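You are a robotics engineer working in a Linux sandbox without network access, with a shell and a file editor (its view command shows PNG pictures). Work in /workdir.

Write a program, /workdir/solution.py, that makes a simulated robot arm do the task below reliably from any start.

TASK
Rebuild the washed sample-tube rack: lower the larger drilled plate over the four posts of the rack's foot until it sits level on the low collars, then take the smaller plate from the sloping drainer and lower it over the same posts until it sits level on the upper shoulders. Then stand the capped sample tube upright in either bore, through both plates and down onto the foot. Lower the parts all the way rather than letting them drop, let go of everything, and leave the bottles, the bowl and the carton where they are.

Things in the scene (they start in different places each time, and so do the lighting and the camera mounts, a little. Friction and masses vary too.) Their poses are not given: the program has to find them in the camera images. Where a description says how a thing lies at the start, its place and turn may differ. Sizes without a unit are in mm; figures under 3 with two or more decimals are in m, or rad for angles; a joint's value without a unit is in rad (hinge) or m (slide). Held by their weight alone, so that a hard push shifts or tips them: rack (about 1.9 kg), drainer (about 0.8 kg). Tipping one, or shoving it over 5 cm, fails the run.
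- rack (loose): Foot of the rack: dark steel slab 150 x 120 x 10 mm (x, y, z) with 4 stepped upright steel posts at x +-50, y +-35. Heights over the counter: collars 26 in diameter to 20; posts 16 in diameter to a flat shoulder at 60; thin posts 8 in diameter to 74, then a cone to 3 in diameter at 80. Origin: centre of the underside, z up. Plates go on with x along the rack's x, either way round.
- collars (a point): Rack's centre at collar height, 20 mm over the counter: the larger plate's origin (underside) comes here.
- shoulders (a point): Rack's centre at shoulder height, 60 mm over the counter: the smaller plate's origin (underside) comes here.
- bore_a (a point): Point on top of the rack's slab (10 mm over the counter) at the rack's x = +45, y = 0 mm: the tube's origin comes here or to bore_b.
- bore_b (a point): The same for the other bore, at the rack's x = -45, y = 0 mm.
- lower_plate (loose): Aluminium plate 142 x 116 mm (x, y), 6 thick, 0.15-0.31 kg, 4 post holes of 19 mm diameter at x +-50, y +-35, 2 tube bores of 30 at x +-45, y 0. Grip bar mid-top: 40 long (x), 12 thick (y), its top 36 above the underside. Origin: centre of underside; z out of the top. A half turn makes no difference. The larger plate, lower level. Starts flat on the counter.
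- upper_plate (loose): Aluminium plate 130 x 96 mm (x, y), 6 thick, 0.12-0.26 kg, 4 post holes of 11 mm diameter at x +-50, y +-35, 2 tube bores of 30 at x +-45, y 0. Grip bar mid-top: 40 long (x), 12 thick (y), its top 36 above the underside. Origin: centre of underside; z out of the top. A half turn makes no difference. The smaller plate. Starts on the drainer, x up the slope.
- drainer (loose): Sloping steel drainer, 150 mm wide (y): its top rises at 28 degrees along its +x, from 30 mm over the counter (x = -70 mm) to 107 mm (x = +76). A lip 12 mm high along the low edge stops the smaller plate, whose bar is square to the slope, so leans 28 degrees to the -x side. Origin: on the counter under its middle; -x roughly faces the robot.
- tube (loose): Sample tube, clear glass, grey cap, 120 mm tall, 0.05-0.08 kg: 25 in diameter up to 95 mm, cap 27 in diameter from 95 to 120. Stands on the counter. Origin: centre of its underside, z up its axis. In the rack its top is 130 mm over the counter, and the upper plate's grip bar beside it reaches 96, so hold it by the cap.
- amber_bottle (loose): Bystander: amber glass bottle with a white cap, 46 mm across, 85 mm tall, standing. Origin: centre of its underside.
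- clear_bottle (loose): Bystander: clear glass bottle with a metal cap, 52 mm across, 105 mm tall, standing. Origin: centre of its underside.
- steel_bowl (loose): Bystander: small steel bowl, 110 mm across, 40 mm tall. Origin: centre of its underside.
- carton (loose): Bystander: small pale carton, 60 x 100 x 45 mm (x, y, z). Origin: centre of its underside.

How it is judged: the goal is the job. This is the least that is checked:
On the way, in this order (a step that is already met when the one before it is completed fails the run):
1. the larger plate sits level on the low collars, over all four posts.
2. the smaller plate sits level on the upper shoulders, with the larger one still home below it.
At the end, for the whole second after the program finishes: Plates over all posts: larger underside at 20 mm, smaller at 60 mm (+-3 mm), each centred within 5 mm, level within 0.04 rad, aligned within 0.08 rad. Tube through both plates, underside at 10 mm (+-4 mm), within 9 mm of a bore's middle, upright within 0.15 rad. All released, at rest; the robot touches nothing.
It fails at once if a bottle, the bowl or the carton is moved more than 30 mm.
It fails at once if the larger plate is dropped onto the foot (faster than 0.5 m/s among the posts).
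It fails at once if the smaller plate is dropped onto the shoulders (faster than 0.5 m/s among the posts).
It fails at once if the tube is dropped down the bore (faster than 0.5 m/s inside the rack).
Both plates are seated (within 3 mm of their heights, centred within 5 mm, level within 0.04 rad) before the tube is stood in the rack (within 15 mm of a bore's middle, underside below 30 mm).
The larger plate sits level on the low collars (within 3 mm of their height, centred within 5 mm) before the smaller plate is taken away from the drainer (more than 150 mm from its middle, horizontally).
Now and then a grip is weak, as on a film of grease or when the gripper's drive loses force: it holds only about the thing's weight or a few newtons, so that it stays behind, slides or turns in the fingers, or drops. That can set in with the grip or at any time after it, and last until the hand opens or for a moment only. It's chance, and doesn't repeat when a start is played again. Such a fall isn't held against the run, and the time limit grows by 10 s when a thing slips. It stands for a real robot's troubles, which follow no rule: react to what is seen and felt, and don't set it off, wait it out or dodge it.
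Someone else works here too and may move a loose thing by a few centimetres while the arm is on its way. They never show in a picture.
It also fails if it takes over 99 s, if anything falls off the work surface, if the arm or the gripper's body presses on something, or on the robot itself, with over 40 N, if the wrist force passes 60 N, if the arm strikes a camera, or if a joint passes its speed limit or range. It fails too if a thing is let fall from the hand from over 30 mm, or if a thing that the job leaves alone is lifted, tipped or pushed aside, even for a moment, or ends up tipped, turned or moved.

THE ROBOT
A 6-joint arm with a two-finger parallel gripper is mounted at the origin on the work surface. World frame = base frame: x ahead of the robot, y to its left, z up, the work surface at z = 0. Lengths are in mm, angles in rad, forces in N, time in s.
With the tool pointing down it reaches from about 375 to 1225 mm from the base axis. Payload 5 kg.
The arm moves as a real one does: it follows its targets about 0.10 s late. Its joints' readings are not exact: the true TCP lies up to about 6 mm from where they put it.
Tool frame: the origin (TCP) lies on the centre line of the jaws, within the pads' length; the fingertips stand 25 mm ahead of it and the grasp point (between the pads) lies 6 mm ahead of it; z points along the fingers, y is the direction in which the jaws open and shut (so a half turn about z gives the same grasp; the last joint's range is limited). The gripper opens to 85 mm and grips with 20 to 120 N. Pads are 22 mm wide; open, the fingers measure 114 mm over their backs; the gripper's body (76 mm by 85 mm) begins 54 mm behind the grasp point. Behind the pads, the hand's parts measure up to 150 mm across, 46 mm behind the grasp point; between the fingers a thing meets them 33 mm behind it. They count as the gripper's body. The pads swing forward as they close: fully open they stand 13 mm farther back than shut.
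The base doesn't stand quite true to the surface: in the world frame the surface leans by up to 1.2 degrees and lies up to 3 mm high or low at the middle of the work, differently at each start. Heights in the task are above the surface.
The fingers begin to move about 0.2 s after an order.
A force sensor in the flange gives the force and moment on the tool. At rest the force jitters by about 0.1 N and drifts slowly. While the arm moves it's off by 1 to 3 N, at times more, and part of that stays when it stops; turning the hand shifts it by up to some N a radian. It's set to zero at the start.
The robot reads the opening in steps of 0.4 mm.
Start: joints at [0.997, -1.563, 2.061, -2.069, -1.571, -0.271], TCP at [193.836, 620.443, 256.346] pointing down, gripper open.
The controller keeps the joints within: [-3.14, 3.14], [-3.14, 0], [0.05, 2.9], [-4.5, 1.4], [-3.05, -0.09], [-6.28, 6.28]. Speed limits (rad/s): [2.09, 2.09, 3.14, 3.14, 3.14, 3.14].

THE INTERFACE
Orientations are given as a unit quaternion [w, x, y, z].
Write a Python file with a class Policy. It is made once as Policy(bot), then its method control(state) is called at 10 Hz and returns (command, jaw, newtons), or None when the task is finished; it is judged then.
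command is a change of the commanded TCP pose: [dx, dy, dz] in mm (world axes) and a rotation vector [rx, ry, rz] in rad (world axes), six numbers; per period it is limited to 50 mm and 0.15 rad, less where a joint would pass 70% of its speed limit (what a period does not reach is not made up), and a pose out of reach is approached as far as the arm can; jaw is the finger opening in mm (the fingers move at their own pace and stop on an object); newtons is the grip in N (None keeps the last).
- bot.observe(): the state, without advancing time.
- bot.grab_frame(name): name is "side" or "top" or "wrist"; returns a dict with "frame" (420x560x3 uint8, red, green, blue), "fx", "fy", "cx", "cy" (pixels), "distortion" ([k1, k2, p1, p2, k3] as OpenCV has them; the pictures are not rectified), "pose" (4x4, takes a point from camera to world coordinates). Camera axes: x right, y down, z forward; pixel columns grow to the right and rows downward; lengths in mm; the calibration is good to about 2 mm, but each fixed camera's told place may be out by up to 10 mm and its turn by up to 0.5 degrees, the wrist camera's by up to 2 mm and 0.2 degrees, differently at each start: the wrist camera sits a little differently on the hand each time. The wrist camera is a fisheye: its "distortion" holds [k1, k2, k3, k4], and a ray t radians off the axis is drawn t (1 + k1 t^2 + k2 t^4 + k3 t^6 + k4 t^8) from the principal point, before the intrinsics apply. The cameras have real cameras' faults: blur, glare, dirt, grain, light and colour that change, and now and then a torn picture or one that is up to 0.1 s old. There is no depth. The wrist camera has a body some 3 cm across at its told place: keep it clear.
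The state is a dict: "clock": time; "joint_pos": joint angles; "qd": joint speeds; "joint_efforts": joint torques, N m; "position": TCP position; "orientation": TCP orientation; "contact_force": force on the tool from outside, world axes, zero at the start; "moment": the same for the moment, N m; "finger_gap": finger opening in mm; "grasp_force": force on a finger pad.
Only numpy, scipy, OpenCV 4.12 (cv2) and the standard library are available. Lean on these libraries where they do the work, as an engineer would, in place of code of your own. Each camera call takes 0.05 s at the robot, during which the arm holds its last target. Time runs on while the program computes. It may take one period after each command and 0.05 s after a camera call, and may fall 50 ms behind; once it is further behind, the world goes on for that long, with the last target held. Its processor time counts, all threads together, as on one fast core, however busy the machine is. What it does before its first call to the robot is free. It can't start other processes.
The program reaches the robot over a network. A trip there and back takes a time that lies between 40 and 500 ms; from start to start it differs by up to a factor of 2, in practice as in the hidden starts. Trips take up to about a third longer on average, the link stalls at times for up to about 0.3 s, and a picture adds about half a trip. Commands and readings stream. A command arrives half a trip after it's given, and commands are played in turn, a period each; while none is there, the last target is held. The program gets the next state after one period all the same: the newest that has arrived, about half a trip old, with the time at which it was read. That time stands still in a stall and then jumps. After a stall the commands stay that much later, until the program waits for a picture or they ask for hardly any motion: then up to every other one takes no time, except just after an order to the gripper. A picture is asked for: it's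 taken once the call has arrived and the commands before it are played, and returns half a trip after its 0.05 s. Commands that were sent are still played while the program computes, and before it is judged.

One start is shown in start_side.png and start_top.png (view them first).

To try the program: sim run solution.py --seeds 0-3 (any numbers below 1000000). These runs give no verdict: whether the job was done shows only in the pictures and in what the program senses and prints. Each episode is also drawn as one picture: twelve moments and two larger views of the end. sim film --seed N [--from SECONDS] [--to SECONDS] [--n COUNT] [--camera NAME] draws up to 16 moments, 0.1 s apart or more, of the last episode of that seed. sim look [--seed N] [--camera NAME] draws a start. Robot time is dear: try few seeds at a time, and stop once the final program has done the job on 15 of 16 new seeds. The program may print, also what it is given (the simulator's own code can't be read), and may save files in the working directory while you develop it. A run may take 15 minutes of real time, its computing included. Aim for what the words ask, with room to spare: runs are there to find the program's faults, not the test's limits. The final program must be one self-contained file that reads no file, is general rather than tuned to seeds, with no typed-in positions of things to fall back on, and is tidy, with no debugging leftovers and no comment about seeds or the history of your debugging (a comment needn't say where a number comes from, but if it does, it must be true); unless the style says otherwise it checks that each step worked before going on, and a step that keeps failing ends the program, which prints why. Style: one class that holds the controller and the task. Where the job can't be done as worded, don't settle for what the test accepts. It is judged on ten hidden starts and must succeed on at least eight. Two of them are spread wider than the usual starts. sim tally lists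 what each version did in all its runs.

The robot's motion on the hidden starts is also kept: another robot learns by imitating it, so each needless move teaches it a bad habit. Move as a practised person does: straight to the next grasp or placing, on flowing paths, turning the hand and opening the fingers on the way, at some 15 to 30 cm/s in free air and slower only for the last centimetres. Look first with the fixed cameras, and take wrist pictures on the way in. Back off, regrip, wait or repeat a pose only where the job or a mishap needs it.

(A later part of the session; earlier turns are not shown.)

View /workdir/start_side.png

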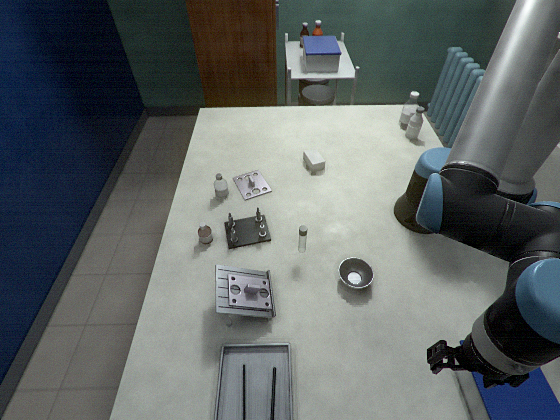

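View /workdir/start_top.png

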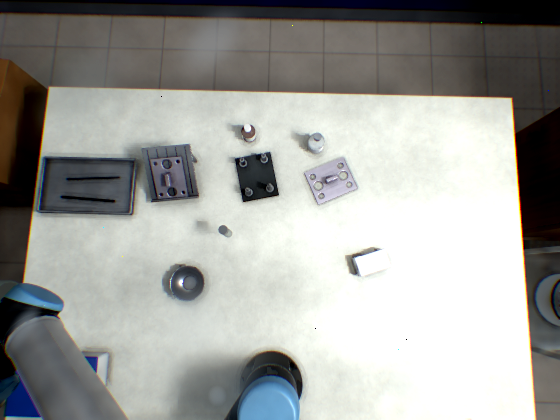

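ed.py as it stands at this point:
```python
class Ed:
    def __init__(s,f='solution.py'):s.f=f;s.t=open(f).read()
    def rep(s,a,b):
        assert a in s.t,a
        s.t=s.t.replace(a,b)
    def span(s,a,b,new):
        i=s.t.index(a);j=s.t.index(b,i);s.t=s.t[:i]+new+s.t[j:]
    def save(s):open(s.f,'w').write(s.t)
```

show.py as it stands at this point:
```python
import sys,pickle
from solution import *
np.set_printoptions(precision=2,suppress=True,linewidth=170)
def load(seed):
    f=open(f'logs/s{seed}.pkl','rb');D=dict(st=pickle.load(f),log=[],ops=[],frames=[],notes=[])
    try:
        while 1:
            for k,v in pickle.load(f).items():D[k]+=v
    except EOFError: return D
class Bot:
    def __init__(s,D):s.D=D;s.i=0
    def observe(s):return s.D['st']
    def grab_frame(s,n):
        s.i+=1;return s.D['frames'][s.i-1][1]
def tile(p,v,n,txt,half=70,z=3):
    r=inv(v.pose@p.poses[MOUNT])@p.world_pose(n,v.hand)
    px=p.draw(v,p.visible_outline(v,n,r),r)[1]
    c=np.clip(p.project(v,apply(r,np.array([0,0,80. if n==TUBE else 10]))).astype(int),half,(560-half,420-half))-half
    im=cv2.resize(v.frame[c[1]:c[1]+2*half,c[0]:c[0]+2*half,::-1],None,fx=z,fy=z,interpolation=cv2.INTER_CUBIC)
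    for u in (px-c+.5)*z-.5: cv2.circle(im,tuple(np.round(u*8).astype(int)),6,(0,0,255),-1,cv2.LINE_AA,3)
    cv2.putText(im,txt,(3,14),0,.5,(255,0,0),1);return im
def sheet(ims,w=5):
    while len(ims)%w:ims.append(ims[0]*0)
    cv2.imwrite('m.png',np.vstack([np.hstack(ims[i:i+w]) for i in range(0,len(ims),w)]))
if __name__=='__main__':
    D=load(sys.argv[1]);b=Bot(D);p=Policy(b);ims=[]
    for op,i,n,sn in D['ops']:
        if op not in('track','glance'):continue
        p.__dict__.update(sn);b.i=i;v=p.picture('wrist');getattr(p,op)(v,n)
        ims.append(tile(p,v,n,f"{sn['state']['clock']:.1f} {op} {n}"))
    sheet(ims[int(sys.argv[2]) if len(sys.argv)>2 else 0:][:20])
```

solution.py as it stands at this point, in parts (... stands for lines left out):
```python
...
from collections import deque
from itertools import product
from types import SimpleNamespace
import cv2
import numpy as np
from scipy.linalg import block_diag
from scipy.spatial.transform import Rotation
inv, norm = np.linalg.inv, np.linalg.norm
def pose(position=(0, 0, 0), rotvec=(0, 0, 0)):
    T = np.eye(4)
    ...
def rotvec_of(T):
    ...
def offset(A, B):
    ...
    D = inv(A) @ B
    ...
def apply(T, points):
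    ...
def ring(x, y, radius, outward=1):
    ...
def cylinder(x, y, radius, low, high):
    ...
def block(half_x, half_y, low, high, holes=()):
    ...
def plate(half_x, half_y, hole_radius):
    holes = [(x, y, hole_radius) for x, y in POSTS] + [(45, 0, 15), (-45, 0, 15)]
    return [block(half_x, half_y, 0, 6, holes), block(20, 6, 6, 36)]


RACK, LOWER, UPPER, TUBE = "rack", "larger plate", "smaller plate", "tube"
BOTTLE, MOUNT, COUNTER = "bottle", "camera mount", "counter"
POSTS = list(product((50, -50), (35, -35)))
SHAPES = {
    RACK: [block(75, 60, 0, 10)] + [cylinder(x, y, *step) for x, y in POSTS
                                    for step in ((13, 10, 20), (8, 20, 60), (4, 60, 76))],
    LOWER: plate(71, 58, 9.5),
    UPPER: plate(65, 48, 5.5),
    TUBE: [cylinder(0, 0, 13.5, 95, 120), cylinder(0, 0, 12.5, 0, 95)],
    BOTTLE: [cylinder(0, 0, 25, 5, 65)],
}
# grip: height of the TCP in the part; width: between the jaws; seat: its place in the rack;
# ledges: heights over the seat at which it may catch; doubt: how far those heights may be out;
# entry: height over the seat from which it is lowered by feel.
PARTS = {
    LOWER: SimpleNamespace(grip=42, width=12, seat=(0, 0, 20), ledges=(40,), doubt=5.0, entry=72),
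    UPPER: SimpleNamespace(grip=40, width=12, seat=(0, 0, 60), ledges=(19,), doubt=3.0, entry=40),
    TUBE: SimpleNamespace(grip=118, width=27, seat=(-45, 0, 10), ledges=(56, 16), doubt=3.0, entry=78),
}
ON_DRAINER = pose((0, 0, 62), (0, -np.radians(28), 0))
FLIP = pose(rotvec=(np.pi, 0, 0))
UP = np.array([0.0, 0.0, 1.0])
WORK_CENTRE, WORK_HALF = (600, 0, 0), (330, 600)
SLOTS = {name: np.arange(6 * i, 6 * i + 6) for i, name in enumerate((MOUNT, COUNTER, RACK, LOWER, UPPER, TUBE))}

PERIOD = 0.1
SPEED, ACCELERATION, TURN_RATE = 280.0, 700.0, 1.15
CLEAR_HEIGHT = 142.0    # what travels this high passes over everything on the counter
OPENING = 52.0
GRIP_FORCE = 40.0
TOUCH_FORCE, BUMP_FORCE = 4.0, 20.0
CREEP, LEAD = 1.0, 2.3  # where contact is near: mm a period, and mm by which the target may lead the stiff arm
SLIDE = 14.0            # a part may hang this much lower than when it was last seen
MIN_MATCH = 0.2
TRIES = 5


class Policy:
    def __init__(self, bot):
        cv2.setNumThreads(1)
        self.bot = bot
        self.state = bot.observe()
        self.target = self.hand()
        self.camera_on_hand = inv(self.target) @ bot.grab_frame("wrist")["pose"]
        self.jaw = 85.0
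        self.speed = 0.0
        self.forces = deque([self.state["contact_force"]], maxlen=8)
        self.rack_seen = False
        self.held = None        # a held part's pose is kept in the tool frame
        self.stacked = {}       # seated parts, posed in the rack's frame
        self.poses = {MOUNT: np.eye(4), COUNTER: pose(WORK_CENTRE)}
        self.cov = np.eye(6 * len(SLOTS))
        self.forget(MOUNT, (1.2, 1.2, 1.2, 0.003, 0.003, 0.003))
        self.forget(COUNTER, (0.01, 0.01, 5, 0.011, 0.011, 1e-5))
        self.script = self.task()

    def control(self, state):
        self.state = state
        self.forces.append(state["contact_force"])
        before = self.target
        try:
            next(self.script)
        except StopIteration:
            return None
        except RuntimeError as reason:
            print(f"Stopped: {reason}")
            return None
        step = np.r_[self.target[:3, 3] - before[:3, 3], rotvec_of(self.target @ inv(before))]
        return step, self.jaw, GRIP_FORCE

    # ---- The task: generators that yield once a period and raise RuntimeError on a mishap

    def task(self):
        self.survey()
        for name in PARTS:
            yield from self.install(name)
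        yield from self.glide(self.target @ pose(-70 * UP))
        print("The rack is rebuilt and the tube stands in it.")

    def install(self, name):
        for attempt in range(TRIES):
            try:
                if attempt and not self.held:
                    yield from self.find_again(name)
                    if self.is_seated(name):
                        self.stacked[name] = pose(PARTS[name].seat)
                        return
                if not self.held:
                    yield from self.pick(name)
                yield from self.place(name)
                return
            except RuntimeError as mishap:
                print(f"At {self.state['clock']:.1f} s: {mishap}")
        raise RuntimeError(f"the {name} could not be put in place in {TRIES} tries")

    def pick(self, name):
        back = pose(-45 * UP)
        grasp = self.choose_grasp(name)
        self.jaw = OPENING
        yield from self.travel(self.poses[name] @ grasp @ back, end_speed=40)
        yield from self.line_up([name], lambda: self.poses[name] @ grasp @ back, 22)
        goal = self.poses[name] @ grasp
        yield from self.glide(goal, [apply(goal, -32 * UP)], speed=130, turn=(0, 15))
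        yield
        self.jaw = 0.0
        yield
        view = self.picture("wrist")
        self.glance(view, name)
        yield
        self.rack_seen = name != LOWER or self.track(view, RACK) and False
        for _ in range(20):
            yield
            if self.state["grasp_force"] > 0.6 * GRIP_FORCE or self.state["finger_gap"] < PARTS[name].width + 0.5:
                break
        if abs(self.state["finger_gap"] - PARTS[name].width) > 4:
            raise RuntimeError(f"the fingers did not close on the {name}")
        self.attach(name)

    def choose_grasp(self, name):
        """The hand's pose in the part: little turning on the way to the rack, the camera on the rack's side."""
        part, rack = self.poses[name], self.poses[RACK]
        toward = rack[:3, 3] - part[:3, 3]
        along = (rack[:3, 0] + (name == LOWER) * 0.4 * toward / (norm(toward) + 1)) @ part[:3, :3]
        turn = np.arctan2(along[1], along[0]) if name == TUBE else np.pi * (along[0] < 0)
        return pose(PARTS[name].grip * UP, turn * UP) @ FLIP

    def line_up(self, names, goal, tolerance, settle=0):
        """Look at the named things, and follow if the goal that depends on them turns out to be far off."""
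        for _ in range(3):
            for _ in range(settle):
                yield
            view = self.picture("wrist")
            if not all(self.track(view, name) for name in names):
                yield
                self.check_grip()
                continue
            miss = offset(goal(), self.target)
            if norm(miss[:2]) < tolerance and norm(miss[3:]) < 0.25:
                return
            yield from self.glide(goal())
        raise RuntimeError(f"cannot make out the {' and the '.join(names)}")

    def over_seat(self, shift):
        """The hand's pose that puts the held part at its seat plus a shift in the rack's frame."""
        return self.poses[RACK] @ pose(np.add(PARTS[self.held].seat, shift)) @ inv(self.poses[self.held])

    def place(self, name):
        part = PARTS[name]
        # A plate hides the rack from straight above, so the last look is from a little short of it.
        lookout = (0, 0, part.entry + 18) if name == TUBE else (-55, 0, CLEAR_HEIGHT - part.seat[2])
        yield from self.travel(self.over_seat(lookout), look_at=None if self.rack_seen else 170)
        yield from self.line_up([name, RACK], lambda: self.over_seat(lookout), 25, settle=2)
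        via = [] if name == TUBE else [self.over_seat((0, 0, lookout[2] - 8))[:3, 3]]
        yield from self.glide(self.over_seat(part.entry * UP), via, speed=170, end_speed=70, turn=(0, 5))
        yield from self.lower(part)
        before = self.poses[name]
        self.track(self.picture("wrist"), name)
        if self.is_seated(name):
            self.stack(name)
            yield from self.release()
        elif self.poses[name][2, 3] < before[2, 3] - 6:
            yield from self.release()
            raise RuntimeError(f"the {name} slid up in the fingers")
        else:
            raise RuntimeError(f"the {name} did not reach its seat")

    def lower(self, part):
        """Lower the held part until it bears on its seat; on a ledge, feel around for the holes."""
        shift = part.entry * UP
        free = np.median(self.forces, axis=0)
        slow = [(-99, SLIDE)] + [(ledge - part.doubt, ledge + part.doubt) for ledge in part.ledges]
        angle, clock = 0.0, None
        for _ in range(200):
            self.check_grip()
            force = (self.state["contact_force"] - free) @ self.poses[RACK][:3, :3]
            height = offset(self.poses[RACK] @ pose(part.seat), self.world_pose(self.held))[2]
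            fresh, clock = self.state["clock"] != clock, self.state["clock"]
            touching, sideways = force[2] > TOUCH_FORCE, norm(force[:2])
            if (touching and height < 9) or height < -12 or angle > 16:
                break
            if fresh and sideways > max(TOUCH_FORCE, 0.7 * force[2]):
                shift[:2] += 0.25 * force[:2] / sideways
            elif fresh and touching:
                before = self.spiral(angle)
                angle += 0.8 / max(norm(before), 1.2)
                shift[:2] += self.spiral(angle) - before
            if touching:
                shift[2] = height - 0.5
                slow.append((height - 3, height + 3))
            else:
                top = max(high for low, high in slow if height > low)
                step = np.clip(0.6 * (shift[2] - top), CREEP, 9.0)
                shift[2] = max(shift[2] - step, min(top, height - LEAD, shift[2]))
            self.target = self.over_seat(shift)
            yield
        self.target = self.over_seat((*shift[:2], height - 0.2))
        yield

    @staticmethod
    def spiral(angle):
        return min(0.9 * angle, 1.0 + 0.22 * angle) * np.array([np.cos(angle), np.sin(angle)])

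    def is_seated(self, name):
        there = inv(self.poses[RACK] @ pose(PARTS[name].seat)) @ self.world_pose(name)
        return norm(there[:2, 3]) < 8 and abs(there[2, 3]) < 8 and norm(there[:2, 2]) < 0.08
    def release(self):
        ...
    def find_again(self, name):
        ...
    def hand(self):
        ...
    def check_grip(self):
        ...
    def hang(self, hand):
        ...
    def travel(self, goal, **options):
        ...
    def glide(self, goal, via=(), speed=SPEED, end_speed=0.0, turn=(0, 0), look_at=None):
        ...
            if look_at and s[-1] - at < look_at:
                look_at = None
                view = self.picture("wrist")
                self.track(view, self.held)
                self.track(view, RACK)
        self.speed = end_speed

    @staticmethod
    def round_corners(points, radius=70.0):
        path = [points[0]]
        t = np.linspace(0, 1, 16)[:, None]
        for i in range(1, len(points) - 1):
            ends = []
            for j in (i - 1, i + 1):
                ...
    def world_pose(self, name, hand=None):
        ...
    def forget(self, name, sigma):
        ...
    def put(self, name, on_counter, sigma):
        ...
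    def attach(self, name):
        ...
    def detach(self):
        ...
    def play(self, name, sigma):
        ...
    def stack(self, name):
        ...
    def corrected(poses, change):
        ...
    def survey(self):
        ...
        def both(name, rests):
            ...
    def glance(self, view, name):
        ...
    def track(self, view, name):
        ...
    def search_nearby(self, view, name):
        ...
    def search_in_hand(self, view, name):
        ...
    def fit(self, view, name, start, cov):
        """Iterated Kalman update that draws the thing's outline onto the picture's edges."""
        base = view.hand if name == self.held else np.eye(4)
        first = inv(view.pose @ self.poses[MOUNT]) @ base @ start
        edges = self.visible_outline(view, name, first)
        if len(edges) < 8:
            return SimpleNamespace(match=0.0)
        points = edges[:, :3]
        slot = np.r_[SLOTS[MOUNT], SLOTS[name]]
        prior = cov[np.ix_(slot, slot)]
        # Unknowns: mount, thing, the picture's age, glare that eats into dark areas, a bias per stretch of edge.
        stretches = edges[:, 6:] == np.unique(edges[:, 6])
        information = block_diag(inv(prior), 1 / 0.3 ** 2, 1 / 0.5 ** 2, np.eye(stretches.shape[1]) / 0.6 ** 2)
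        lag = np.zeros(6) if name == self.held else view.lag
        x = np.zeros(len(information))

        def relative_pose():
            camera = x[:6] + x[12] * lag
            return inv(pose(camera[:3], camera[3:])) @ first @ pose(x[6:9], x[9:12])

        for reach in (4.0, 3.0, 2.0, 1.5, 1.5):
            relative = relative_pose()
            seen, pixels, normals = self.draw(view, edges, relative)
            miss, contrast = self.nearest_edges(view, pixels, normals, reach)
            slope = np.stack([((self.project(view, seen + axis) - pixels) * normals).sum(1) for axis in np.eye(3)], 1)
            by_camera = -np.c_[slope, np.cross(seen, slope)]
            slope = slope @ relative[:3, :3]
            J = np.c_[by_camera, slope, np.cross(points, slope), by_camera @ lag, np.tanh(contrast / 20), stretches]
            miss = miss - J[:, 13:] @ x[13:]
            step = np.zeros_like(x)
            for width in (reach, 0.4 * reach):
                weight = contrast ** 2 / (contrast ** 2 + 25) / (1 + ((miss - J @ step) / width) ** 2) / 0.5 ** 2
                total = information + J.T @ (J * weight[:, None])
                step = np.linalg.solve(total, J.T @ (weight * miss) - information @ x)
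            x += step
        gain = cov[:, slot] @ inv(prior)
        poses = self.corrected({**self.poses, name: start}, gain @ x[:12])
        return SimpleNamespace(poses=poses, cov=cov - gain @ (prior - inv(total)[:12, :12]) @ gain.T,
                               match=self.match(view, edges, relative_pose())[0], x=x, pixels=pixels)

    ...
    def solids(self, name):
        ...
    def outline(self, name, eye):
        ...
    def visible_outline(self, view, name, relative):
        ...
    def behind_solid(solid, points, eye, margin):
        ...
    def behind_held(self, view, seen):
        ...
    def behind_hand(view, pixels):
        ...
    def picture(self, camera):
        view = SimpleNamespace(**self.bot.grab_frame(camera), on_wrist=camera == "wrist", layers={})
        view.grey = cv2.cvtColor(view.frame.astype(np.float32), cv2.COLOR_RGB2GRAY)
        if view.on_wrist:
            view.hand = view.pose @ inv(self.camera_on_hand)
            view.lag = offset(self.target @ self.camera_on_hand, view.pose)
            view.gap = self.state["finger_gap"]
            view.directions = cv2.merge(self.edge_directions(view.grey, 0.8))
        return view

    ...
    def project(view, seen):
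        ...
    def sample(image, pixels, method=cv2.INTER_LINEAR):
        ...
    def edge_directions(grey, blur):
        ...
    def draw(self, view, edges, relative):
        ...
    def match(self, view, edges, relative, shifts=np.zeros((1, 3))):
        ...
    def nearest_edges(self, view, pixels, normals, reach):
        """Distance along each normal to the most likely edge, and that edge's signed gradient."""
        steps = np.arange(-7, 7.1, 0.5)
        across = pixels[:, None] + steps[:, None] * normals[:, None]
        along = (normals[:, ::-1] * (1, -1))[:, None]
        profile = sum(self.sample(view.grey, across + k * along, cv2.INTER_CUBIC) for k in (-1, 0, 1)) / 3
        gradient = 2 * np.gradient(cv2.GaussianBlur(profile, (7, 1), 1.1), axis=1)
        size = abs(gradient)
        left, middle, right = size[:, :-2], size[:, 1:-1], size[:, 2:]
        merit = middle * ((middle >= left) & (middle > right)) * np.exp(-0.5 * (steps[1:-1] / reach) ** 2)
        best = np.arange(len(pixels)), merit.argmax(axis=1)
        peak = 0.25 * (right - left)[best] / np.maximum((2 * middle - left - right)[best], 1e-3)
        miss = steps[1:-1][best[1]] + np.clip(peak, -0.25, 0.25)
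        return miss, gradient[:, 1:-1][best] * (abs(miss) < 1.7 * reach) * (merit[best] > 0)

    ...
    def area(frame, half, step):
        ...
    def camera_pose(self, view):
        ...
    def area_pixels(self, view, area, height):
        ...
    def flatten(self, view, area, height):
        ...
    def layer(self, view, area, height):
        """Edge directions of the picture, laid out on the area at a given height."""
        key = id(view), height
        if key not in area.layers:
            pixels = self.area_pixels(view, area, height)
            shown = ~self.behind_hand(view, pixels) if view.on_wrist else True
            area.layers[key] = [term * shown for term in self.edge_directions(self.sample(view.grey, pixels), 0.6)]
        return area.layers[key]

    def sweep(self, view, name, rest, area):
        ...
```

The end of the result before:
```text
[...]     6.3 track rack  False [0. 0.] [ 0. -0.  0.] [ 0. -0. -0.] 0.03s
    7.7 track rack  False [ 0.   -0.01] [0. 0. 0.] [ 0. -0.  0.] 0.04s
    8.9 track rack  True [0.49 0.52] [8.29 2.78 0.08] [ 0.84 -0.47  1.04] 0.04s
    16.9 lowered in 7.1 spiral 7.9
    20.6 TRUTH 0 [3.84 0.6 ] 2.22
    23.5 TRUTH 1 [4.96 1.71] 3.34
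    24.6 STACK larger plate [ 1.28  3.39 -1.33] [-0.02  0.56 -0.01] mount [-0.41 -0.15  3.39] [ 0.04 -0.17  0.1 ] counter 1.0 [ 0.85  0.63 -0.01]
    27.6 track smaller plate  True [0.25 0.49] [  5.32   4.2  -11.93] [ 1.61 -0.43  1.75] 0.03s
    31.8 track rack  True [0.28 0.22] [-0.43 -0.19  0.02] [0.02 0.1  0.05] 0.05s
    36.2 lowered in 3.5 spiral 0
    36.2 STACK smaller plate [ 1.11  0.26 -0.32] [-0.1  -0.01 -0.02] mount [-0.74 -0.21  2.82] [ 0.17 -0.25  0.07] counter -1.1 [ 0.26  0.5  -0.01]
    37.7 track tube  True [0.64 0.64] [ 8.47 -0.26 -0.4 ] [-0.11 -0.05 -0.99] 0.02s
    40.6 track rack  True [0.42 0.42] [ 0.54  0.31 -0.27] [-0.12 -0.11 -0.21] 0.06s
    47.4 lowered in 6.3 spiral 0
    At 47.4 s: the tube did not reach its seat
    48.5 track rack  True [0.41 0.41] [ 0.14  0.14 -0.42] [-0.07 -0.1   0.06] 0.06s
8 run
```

```bash
cd /workdir; cat > tr.py <<'E'
from show import *
D=load(sys.argv[1]);a,b=map(float,sys.argv[2:4])
for st,t,j,h in D['log']:
    if a<=st['clock']<=b:print(f"{st['clock']:.2f}",t[:3,3],st['position']-t[:3,3],st['contact_force'].round(1),st['moment'],round(st['finger_gap'],1),round(st['grasp_force']),j)
E
grep -E '^seed|tube held' out.txt | cut -c1-110; python3 tr.py 9 13.5 16.5;python3 tr.py 9 26.4 28; python3 show.py 4
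```

View /workdir/m.png

```text
seed 4: ran (47.05 s, 0.48 s of it while the program computed)
seed 5: stopped at 46.59 s: the force at the wrist passed 60 N (46.59 s, 0.49 s of it while the program comput
    38.4 track tube held True [0.45 0.62] [-0.36 -0.09 -0.42] [-0.    0.09  0.  ] 0.01s
    43.5 track tube held True [0.32 0.57] [-18.16  -0.15  -1.95] [-0.03  8.78 -0.  ] 0.01s
    44.5 track tube held True [0.7  0.68] [ 4.34 -0.09 -0.4 ] [-0.02 -2.29 -0.  ] 0.01s
seed 6: ran (42.79 s, 0.5 s of it while the program computed)
    35.0 track tube held True [0.64 0.71] [-0.07 -0.18 -0.12] [-0.    0.05  0.  ] 0.01s
    40.2 track tube held True [0.31 0.38] [-0.47 -0.06 -0.32] [-0.01  0.08  0.  ] 0.01s
seed 7: ran (45.16 s, 0.5 s of it while the program computed)
    36.8 track tube held True [0.46 0.56] [-0.44 -0.05 -0.39] [-0.01  0.08  0.  ] 0.01s
    42.4 track tube held True [0.25 0.29] [ 0.06 -0.02 -0.19] [0.   0.03 0.  ] 0.01s
seed 8: ran (43.55 s, 0.53 s of it while the program computed)
    35.6 track tube held True [0.64 0.69] [-0.05 -0.06 -0.35] [-0.01  0.04  0.  ] 0.01s
    41.1 track tube held True [0.23 0.3 ] [-0.16 -0.02 -0.38] [-0.01  0.05  0.  ] 0.01s
seed 9: stopped at 27.41 s: the force at the wrist passed 60 N (27.41 s, 0.51 s of it while the program comput
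seed 10: ran (41.97 s, 0.52 s of it while the program computed)
    34.2 track tube held True [0.62 0.62] [ 0.01 -0.16 -0.27] [-0.01  0.05  0.  ] 0.01s
    39.4 track tube held True [0.22 0.  ] [-0.45 -0.07 -0.44] [-0.01  0.09  0.  ] 0.01s
seed 11: stopped at 50.65 s: the force at the wrist passed 60 N (50.65 s, 0.54 s of it while the program compu
    40.6 track tube held True [0.57 0.72] [-0.52  0.12 -0.55] [-0.    0.07 -0.  ] 0.01s
    47.4 track tube held True [0.07 0.64] [-10.46  -0.05   3.72] [-0.02  3.55 -0.  ] 0.01s
    48.5 track tube held True [0.73 0.73] [ 3.21 -0.11  0.33] [-0.02 -1.56 -0.  ] 0.01s
seed 4 drawn, picture: /workdir/pics/film_30_4.png
seed 5 drawn, picture: /workdir/pics/film_30_5.png
seed 6 drawn, picture: /workdir/pics/film_30_6.png
seed 7 drawn, picture: /workdir/pics/film_30_7.png
seed 8 drawn, picture: /workdir/pics/film_30_8.png
seed 9 drawn, picture: /workdir/pics/film_30_9.png
seed 10 drawn, picture: /workdir/pics/film_30_10.png
seed 11 drawn, picture: /workdir/pics/film_30_11.png
13.50 [648.05   2.72  85.03] [-0.03  0.3  16.11] [-2.2 -2.3 -0.8] [ 0.04 -0.03  0.06] 11.0 29 0.0
13.61 [648.06   2.7   84.03] [-0.09  0.2   9.65] [-2.  -1.7 -2.1] [ 0.08 -0.    0.05] 11.0 29 0.0
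13.71 [648.06   2.69  83.46] [-0.25  0.15  4.44] [-2.  -2.1 -2.5] [ 0.14 -0.02  0.03] 11.0 29 0.0
13.81 [648.07   2.68  82.83] [-0.23  0.11  2.3 ] [-2.1 -2.  -1.8] [ 0.14 -0.02  0.04] 11.0 29 0.0
13.91 [648.07   2.66  81.83] [-0.18  0.1   2.13] [-2.2 -2.  -1.6] [ 0.12 -0.03  0.05] 11.0 29 0.0
14.01 [648.08   2.65  81.02] [-0.14  0.1   2.3 ] [-2.2 -2.  -1.8] [ 0.13 -0.02  0.04] 11.0 29 0.0
14.11 [648.08   2.64  80.35] [-0.12  0.09  2.3 ] [-2.2 -1.7 -1.7] [ 0.12 -0.03  0.05] 11.0 29 0.0
14.21 [648.09   2.62  79.45] [-0.12  0.09  2.3 ] [-2.1 -2.1 -1.8] [ 0.11 -0.02  0.04] 11.0 29 0.0
14.31 [648.1    2.6   78.63] [-0.13  0.09  2.3 ] [-1.9 -1.7 -1.8] [ 0.12 -0.03  0.04] 11.0 29 0.0
14.41 [648.1    2.59  77.89] [-0.12  0.09  2.3 ] [-1.6 -2.1 -1.8] [ 0.13 -0.03  0.04] 11.0 29 0.0
14.51 [648.11   2.58  77.05] [-0.12  0.09  2.3 ] [-1.7 -2.1 -2. ] [ 0.13 -0.02  0.03] 11.0 29 0.0
14.61 [648.11   2.56  76.23] [-0.13  0.09  2.3 ] [-1.7 -2.1 -1.8] [ 0.12 -0.04  0.04] 11.0 29 0.0
14.71 [648.12   2.55  75.46] [-0.12  0.09  2.3 ] [-1.6 -2.  -1.5] [ 0.14 -0.03  0.04] 11.0 29 0.0
14.81 [648.12   2.53  74.64] [-0.12  0.09  2.3 ] [-2.1 -2.  -1.2] [ 0.14 -0.03  0.04] 11.0 29 0.0
14.91 [648.13   2.52  73.82] [-0.12  0.1   2.3 ] [-1.8 -1.8 -1.3] [ 0.14 -0.02  0.03] 11.0 29 0.0
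15.01 [648.13   2.5   73.03] [-0.12  0.09  2.3 ] [-1.9 -1.6 -1.4] [ 0.14 -0.02  0.04] 11.0 29 0.0
15.11 [648.14   2.49  72.22] [-0.12  0.09  2.3 ] [-2.2 -1.4 -1.5] [ 0.14 -0.04  0.03] 11.0 29 0.0
15.21 [648.15   2.47  71.41] [-0.12  0.1   2.3 ] [-2.  -1.8 -1.3] [ 0.15 -0.02  0.03] 11.0 29 0.0
15.31 [648.15   2.46  70.62] [-0.12  0.1   2.3 ] [-1.7 -1.6 -1.7] [ 0.14 -0.03  0.02] 11.0 29 0.0
15.41 [648.16   2.44  69.81] [-0.12  0.1   2.3 ] [-2.1 -1.8 -1.6] [ 0.15 -0.02  0.03] 11.0 29 0.0
15.51 [648.16   2.43  69.  ] [-0.12  0.1   2.3 ] [-2.2 -1.8 -1.6] [ 0.15 -0.03  0.04] 11.0 29 0.0
15.61 [648.17   2.41  68.2 ] [-0.12  0.1   2.3 ] [-2.  -1.7 -1.5] [ 0.15 -0.04  0.03] 11.0 29 0.0
15.71 [648.17   2.4   67.42] [-0.1   0.09  2.3 ] [-1.6 -1.7 -1.2] [ 0.2  -0.08  0.03] 11.0 29 0.0
15.81 [648.16   2.42  68.8 ] [0.   0.02 0.2 ] [-2.8 -1.8  2.9] [0.24 0.17 0.03] 11.0 29 0.0
15.91 [648.13   2.5   73.15] [ 0.19 -0.08 -4.79] [-2.4 -1.3  3.4] [0.37 0.07 0.04] 11.0 29 0.0
16.01 [648.1    2.58  77.5 ] [ 0.2  -0.17 -9.52] [-1.9 -1.9  0.2] [ 0.21 -0.1   0.04] 11.0 29 0.0
16.11 [648.07   2.66  81.85] [ -0.09  -0.12 -12.58] [-2.1 -0.9 -2.7] [ 0.21 -0.03  0.01] 11.0 28 0.0
16.21 [648.04   2.74  86.19] [ -0.08  -0.14 -13.16] [-2.3 -2.  -2.3] [ 0.14 -0.04  0.03] 11.0 28 0.0
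16.31 [648.01   2.82  90.54] [ -0.03  -0.18 -13.17] [-2.3 -1.5 -1.9] [ 0.15 -0.05  0.04] 11.0 28 0.0
16.41 [647.98   2.9   94.89] [ -0.01  -0.19 -13.16] [-2.3 -1.3 -1.9] [ 0.14 -0.03  0.03] 11.0 28 0.0
16.50 [647.96   2.95  97.45] [ -0.02  -0.17 -11.73] [-2.2 -1.9 -2.2] [ 0.12 -0.04  0.04] 11.0 28 0.0
26.41 [648.49  -1.42  97.54] [-0.35  0.88 -0.26] [-2.8  1.2 -2.3] [0.95 0.14 0.06] 10.3 43 0.0
26.51 [647.9    2.52  94.8 ] [ 0.27 -3.26  2.48] [-2.9  1.  -2. ] [0.96 0.14 0.06] 10.3 43 0.0
26.61 [647.93   2.45  90.99] [ 0.27 -3.38  6.29] [-2.9  1.2 -2.2] [0.96 0.14 0.06] 10.3 43 0.0
26.71 [647.96   2.38  87.19] [ 0.3  -3.06  9.87] [-2.7 -1.7 -1.6] [0.27 0.04 0.06] 10.3 43 0.0
26.81 [647.98   2.31  83.38] [ 0.03 -0.72 11.62] [-2.6 -2.6 -1.5] [0.12 0.02 0.06] 10.3 43 0.0
26.91 [648.01   2.24  79.58] [-0.15  0.16 11.92] [-2.1 -2.4 -1. ] [-0.06 -0.01  0.05] 10.3 43 0.0
27.01 [648.04   2.17  75.77] [-0.17  0.23 11.95] [-2.3 -2.6 -1.3] [-0.08 -0.02  0.06] 10.3 43 0.0
27.11 [648.06   2.1   71.97] [-0.18  0.21 11.93] [-1.3 -2.7 -1.5] [-0.03  0.    0.06] 10.3 43 0.0
27.21 [648.08   2.05  69.3 ] [-0.17  0.18 10.78] [-2.2 -2.4 -1.9] [-0.04 -0.01  0.07] 10.3 43 0.0
27.31 [648.08   2.05  69.3 ] [ 0.23 -0.15  7.34] [-3.  -6.9  8.4] [-1.26  0.35  0.05] 10.3 44 0.0
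```

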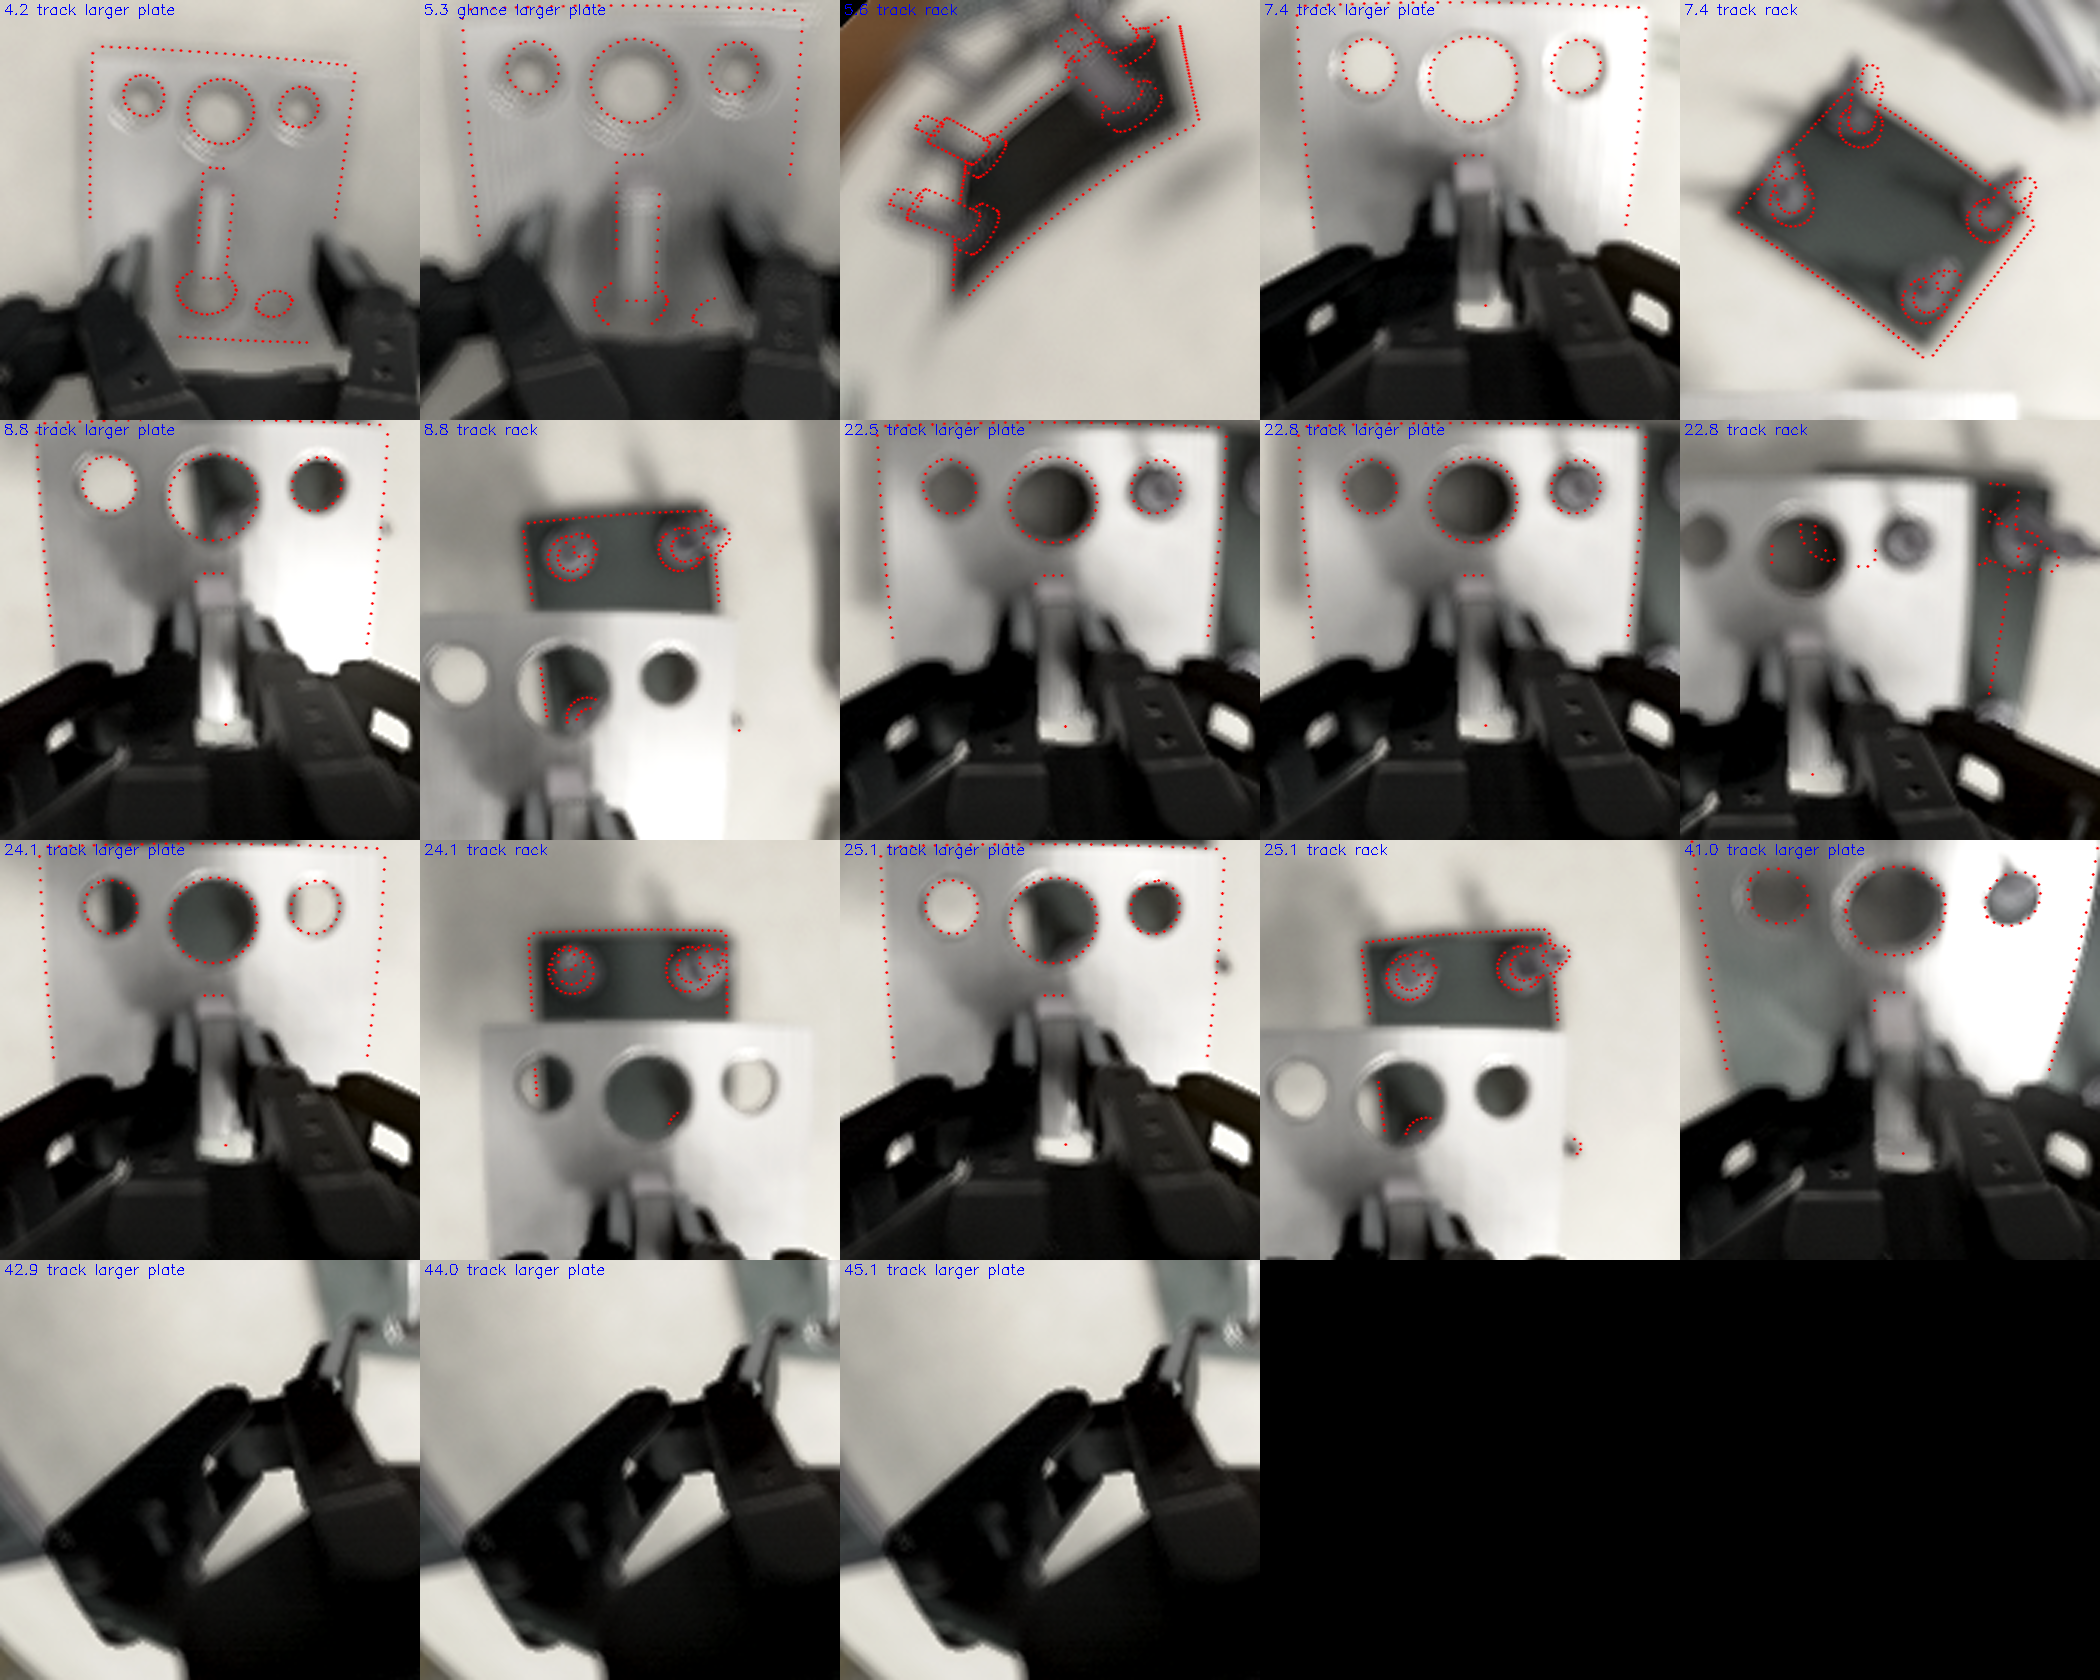

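```bash
cd /workdir; mkdir -p truth; cp logs/s*.pkl truth/; python3 - <<'E'
from ed import Ed
e=Ed()
e.rep("TRIES = 5","TRIES = 5\nK = SimpleNamespace(gamma=1.0, stretch=0.6, glare=0.5, glare0=0.0, grow=0.01, grow0=0., lag=0.3, posts=1.0, soft=25, collars=1.0, heldstretch=0.6)")
e.span("        # Unknowns: mount","        lag = np.zeros",'''        # Unknowns: mount, thing, the picture's age, glare that eats into dark areas, shade that
        # swells the outline, and a bias for each stretch of edge.
        stretches = edges[:, 6:] == np.unique(edges[:, 6])
        stretch = K.heldstretch if name == self.held else K.stretch
        information = block_diag(inv(prior), K.lag ** -2, K.glare ** -2, K.grow ** -2, np.eye(stretches.shape[1]) / stretch ** 2)
        num = edges[:, 6] // 100
        trust = np.where((num > 0) & (num < 13), np.where(num % 3 == 1, K.collars, K.posts), 1) if name == RACK else 1
''')
e.rep("        x = np.zeros(len(information))\n","        x = np.zeros(len(information))\n        if name != self.held:\n            x[13:15] = K.glare0, K.grow0\n")
e.rep("(4.0, 3.0, 2.0, 1.5, 1.5)","(4.0, 4.0, 3.0, 2.0, 1.5, 1.5)")
e.rep("np.tanh(contrast / 20), stretches]","np.tanh(contrast / 20), (edges[:, 5] == 0) * 1.0, stretches * (reach < 3)]")
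e.rep("self.sample(view.grey, across","self.sample(view.light, across")
e.rep("            view.gap =","            level = view.grey[100:220, 180:380].mean()\n            view.light = 150 * (view.grey / level) ** K.gamma\n            view.gap =")
e.rep('''            shown = ~self.behind_hand(view, pixels) if view.on_wrist else True
''','''            shown = ~self.behind_hand(view, pixels) if view.on_wrist else True
            if view.on_wrist and self.held:
                shown &= self.sample(self.held_mask(view), pixels) == 0
''')
e.rep('''    @staticmethod
    def behind_hand''','''    def held_mask(self, view):
        """The pixels that the held part covers."""
        relative = inv(self.camera_pose(view)) @ self.world_pose(self.held, view.hand)
        pixels = self.draw(view, self.outline(self.held, inv(relative)[:3, 3]), relative)[1]
        mask = cv2.fillConvexPoly(np.zeros(view.grey.shape, np.uint8), cv2.convexHull(np.int32(pixels)), 255)
        return cv2.dilate(mask, np.ones((7, 7), np.uint8))

    @staticmethod
    def behind_hand''')
e.save()
e=Ed('show.py');e.rep("def load(seed):\n    f=open(f'logs/","def load(seed,d='logs'):\n    f=open(f'{d}/");e.save()
E
cat > ev.py <<'E'
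import os;os.environ['OMP_NUM_THREADS']=os.environ['OPENBLAS_NUM_THREADS']='1'
from show import *
import solution
from multiprocessing import Pool
SEEDS=sorted(int(f[1:-4]) for f in os.listdir('truth') if f!='s4.pkl')
DS={s:load(s,'truth') for s in SEEDS}
K0=dict(vars(solution.K)) if hasattr(solution,'K') else None
def one(a):
    s,kw=a;kw=dict(kw);views=kw.pop('views','sn')
    if K0:vars(solution.K).update({**K0,**kw})
    D=DS[s];b=Bot(D);p=Policy(b);p.survey();ops=D['ops'];it=[o[0] for o in ops].index('truth');last=ops[it-1][1]
    for op,i,n,sn in ops[:it]:
        p.state,p.target=sn['state'],sn['target']
        if op=='attach':zh=(inv(p.hand())@hov)[2,3];p.attach(n);continue
        if n==RACK and ('g' if not sn['held'] else 'n' if i==last else 's') not in views:continue
        b.i=i;getattr(p,op)(p.picture('wrist'),n)
        if op=='track' and n==LOWER and not p.held:hov=p.poses[n]
    H,z0=ops[it][2]
    o=offset(p.poses[RACK]@pose((0,0,48)),H@p.poses[LOWER]);o[2]+=z0
    return np.r_[o[:3],np.degrees(o[5]),p.poses[LOWER][2,3]-zh,p.poses[LOWER][2,3]]
def run(v=False,**kw):
    R=np.array(pool.map(one,[(s,kw) for s in SEEDS]))
    if v:print(np.c_[SEEDS,R])
    r=norm(R[:,:2],axis=1)
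    print(kw,'mean',R.mean(0)[:5],'sd',R.std(0)[:5],'xy med/rms/max',np.array([np.median(r),np.sqrt((r**2).mean()),r.max()]),flush=True)
pool=Pool(4)
exec(sys.argv[1])
E
python3 ev.py "
run(1);run(1,views='n');run(views='gsn')
for g in (1.6,2.2):
  for v in ('n','sn'):run(gamma=g,views=v)
run(posts=0);run(posts=0,collars=0);run(grow=.5);run(lag=.05);run(stretch=.3);run(heldstretch=.3)"
```

```text
[[ 0.    0.7   0.81  2.2   0.03 -9.88 35.89]
 [ 1.    1.28 -0.42  5.01  0.57 -1.62 37.5 ]
 [ 2.   -0.6   4.23  2.78 -0.05 -1.02 36.9 ]
 [ 3.   -0.03 -0.92 -0.59  0.14  1.66 44.21]
 [ 5.   -0.43 -0.17 -0.34  0.72  2.2  47.61]
 [ 6.    0.3   0.4   2.6   0.21  0.01 42.43]
 [ 7.    0.16  0.24 -0.21 -0.19 -0.61 40.34]
 [ 8.    0.91  0.71  1.21 -0.32 -1.17 40.42]
 [ 9.   -1.13 -0.84  7.35 -0.1   1.51 43.71]
 [10.   -0.79  0.37  1.76  1.    1.   43.12]
 [11.    0.56  0.12  0.81  0.73 -5.22 36.89]]
{} mean [ 0.08  0.41  2.05  0.25 -1.2 ] sd [0.72 1.32 2.29 0.42 3.38] xy med/rms/max [0.92 1.57 4.27]
[[ 0.    0.93  0.01 -0.62  0.29 -9.83 35.94]
 [ 1.    5.29 -3.7   2.22  0.08 -1.57 37.55]
 [ 2.   -1.82  4.89  2.56  0.14 -0.98 36.94]
 [ 3.   -0.92  0.93 -0.77  0.3   1.68 44.23]
 [ 5.    0.23 -0.77  3.13  0.72  2.05 47.47]
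 [ 6.    0.34  0.56  2.73  0.07 -0.   42.42]
 [ 7.   -2.98  0.78 -1.13 -0.06 -0.59 40.36]
 [ 8.    1.18  0.45  0.74 -0.44 -1.23 40.36]
 [ 9.   -0.56 -1.07  2.82  0.52  1.63 43.83]
 [10.   -0.75 -0.25 -1.09  1.43  1.05 43.17]
 [11.    0.56  0.12  0.81  0.73 -5.22 36.89]]
{'views': 'n'} mean [ 0.14  0.18  1.04  0.34 -1.18] sd [2.01 1.93 1.64 0.47 3.37] xy med/rms/max [1.21 2.8  6.45]
{'views': 'gsn'} mean [ 0.06  0.56  1.83  0.08 -1.23] sd [0.73 1.36 2.49 0.46 3.34] xy med/rms/max [1.07 1.64 4.27]
{'gamma': 1.6, 'views': 'n'} mean [-0.36  0.25  0.86  0.39 -1.11] sd [1.72 1.71 1.35 0.5  2.68] xy med/rms/max [1.09 2.47 5.12]
{'gamma': 1.6, 'views': 'sn'} mean [-0.19 -0.06  1.35  0.25 -1.11] sd [1.07 1.87 2.22 0.51 2.7 ] xy med/rms/max [1.25 2.17 4.59]
{'gamma': 2.2, 'views': 'n'} mean [-0.29  0.46  0.11  0.13 -1.11] sd [1.75 1.64 1.31 0.55 2.59] xy med/rms/max [1.2  2.46 5.14]
{'gamma': 2.2, 'views': 'sn'} mean [-0.23 -0.19  0.89  0.14 -1.12] sd [1.08 2.42 2.33 0.57 2.61] xy med/rms/max [1.39 2.67 5.27]
{'posts': 0} mean [ 0.08  0.41  2.05  0.25 -1.2 ] sd [0.72 1.32 2.29 0.42 3.38] xy med/rms/max [0.92 1.57 4.27]
{'posts': 0, 'collars': 0} mean [ 0.08  0.41  2.05  0.25 -1.2 ] sd [0.72 1.32 2.29 0.42 3.38] xy med/rms/max [0.92 1.57 4.27]
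{'grow': 0.5} mean [ 0.04 -0.01  1.03  0.23 -0.77] sd [0.91 1.71 3.15 0.44 2.1 ] xy med/rms/max [1.11 1.94 4.19]
{'lag': 0.05} mean [ 0.1   0.54  2.15  0.3  -0.8 ] sd [0.74 1.51 2.46 0.37 2.87] xy med/rms/max [0.89 1.77 5.24]
{'stretch': 0.3} mean [ 0.2   0.14  2.1   0.12 -0.42] sd [1.14 1.66 2.21 0.4  2.13] xy med/rms/max [1.06 2.03 4.12]
{'heldstretch': 0.3} mean [ 0.1   0.41  1.99  0.26 -1.21] sd [0.7  1.39 2.32 0.42 3.44] xy med/rms/max [1.1  1.61 4.38]
```

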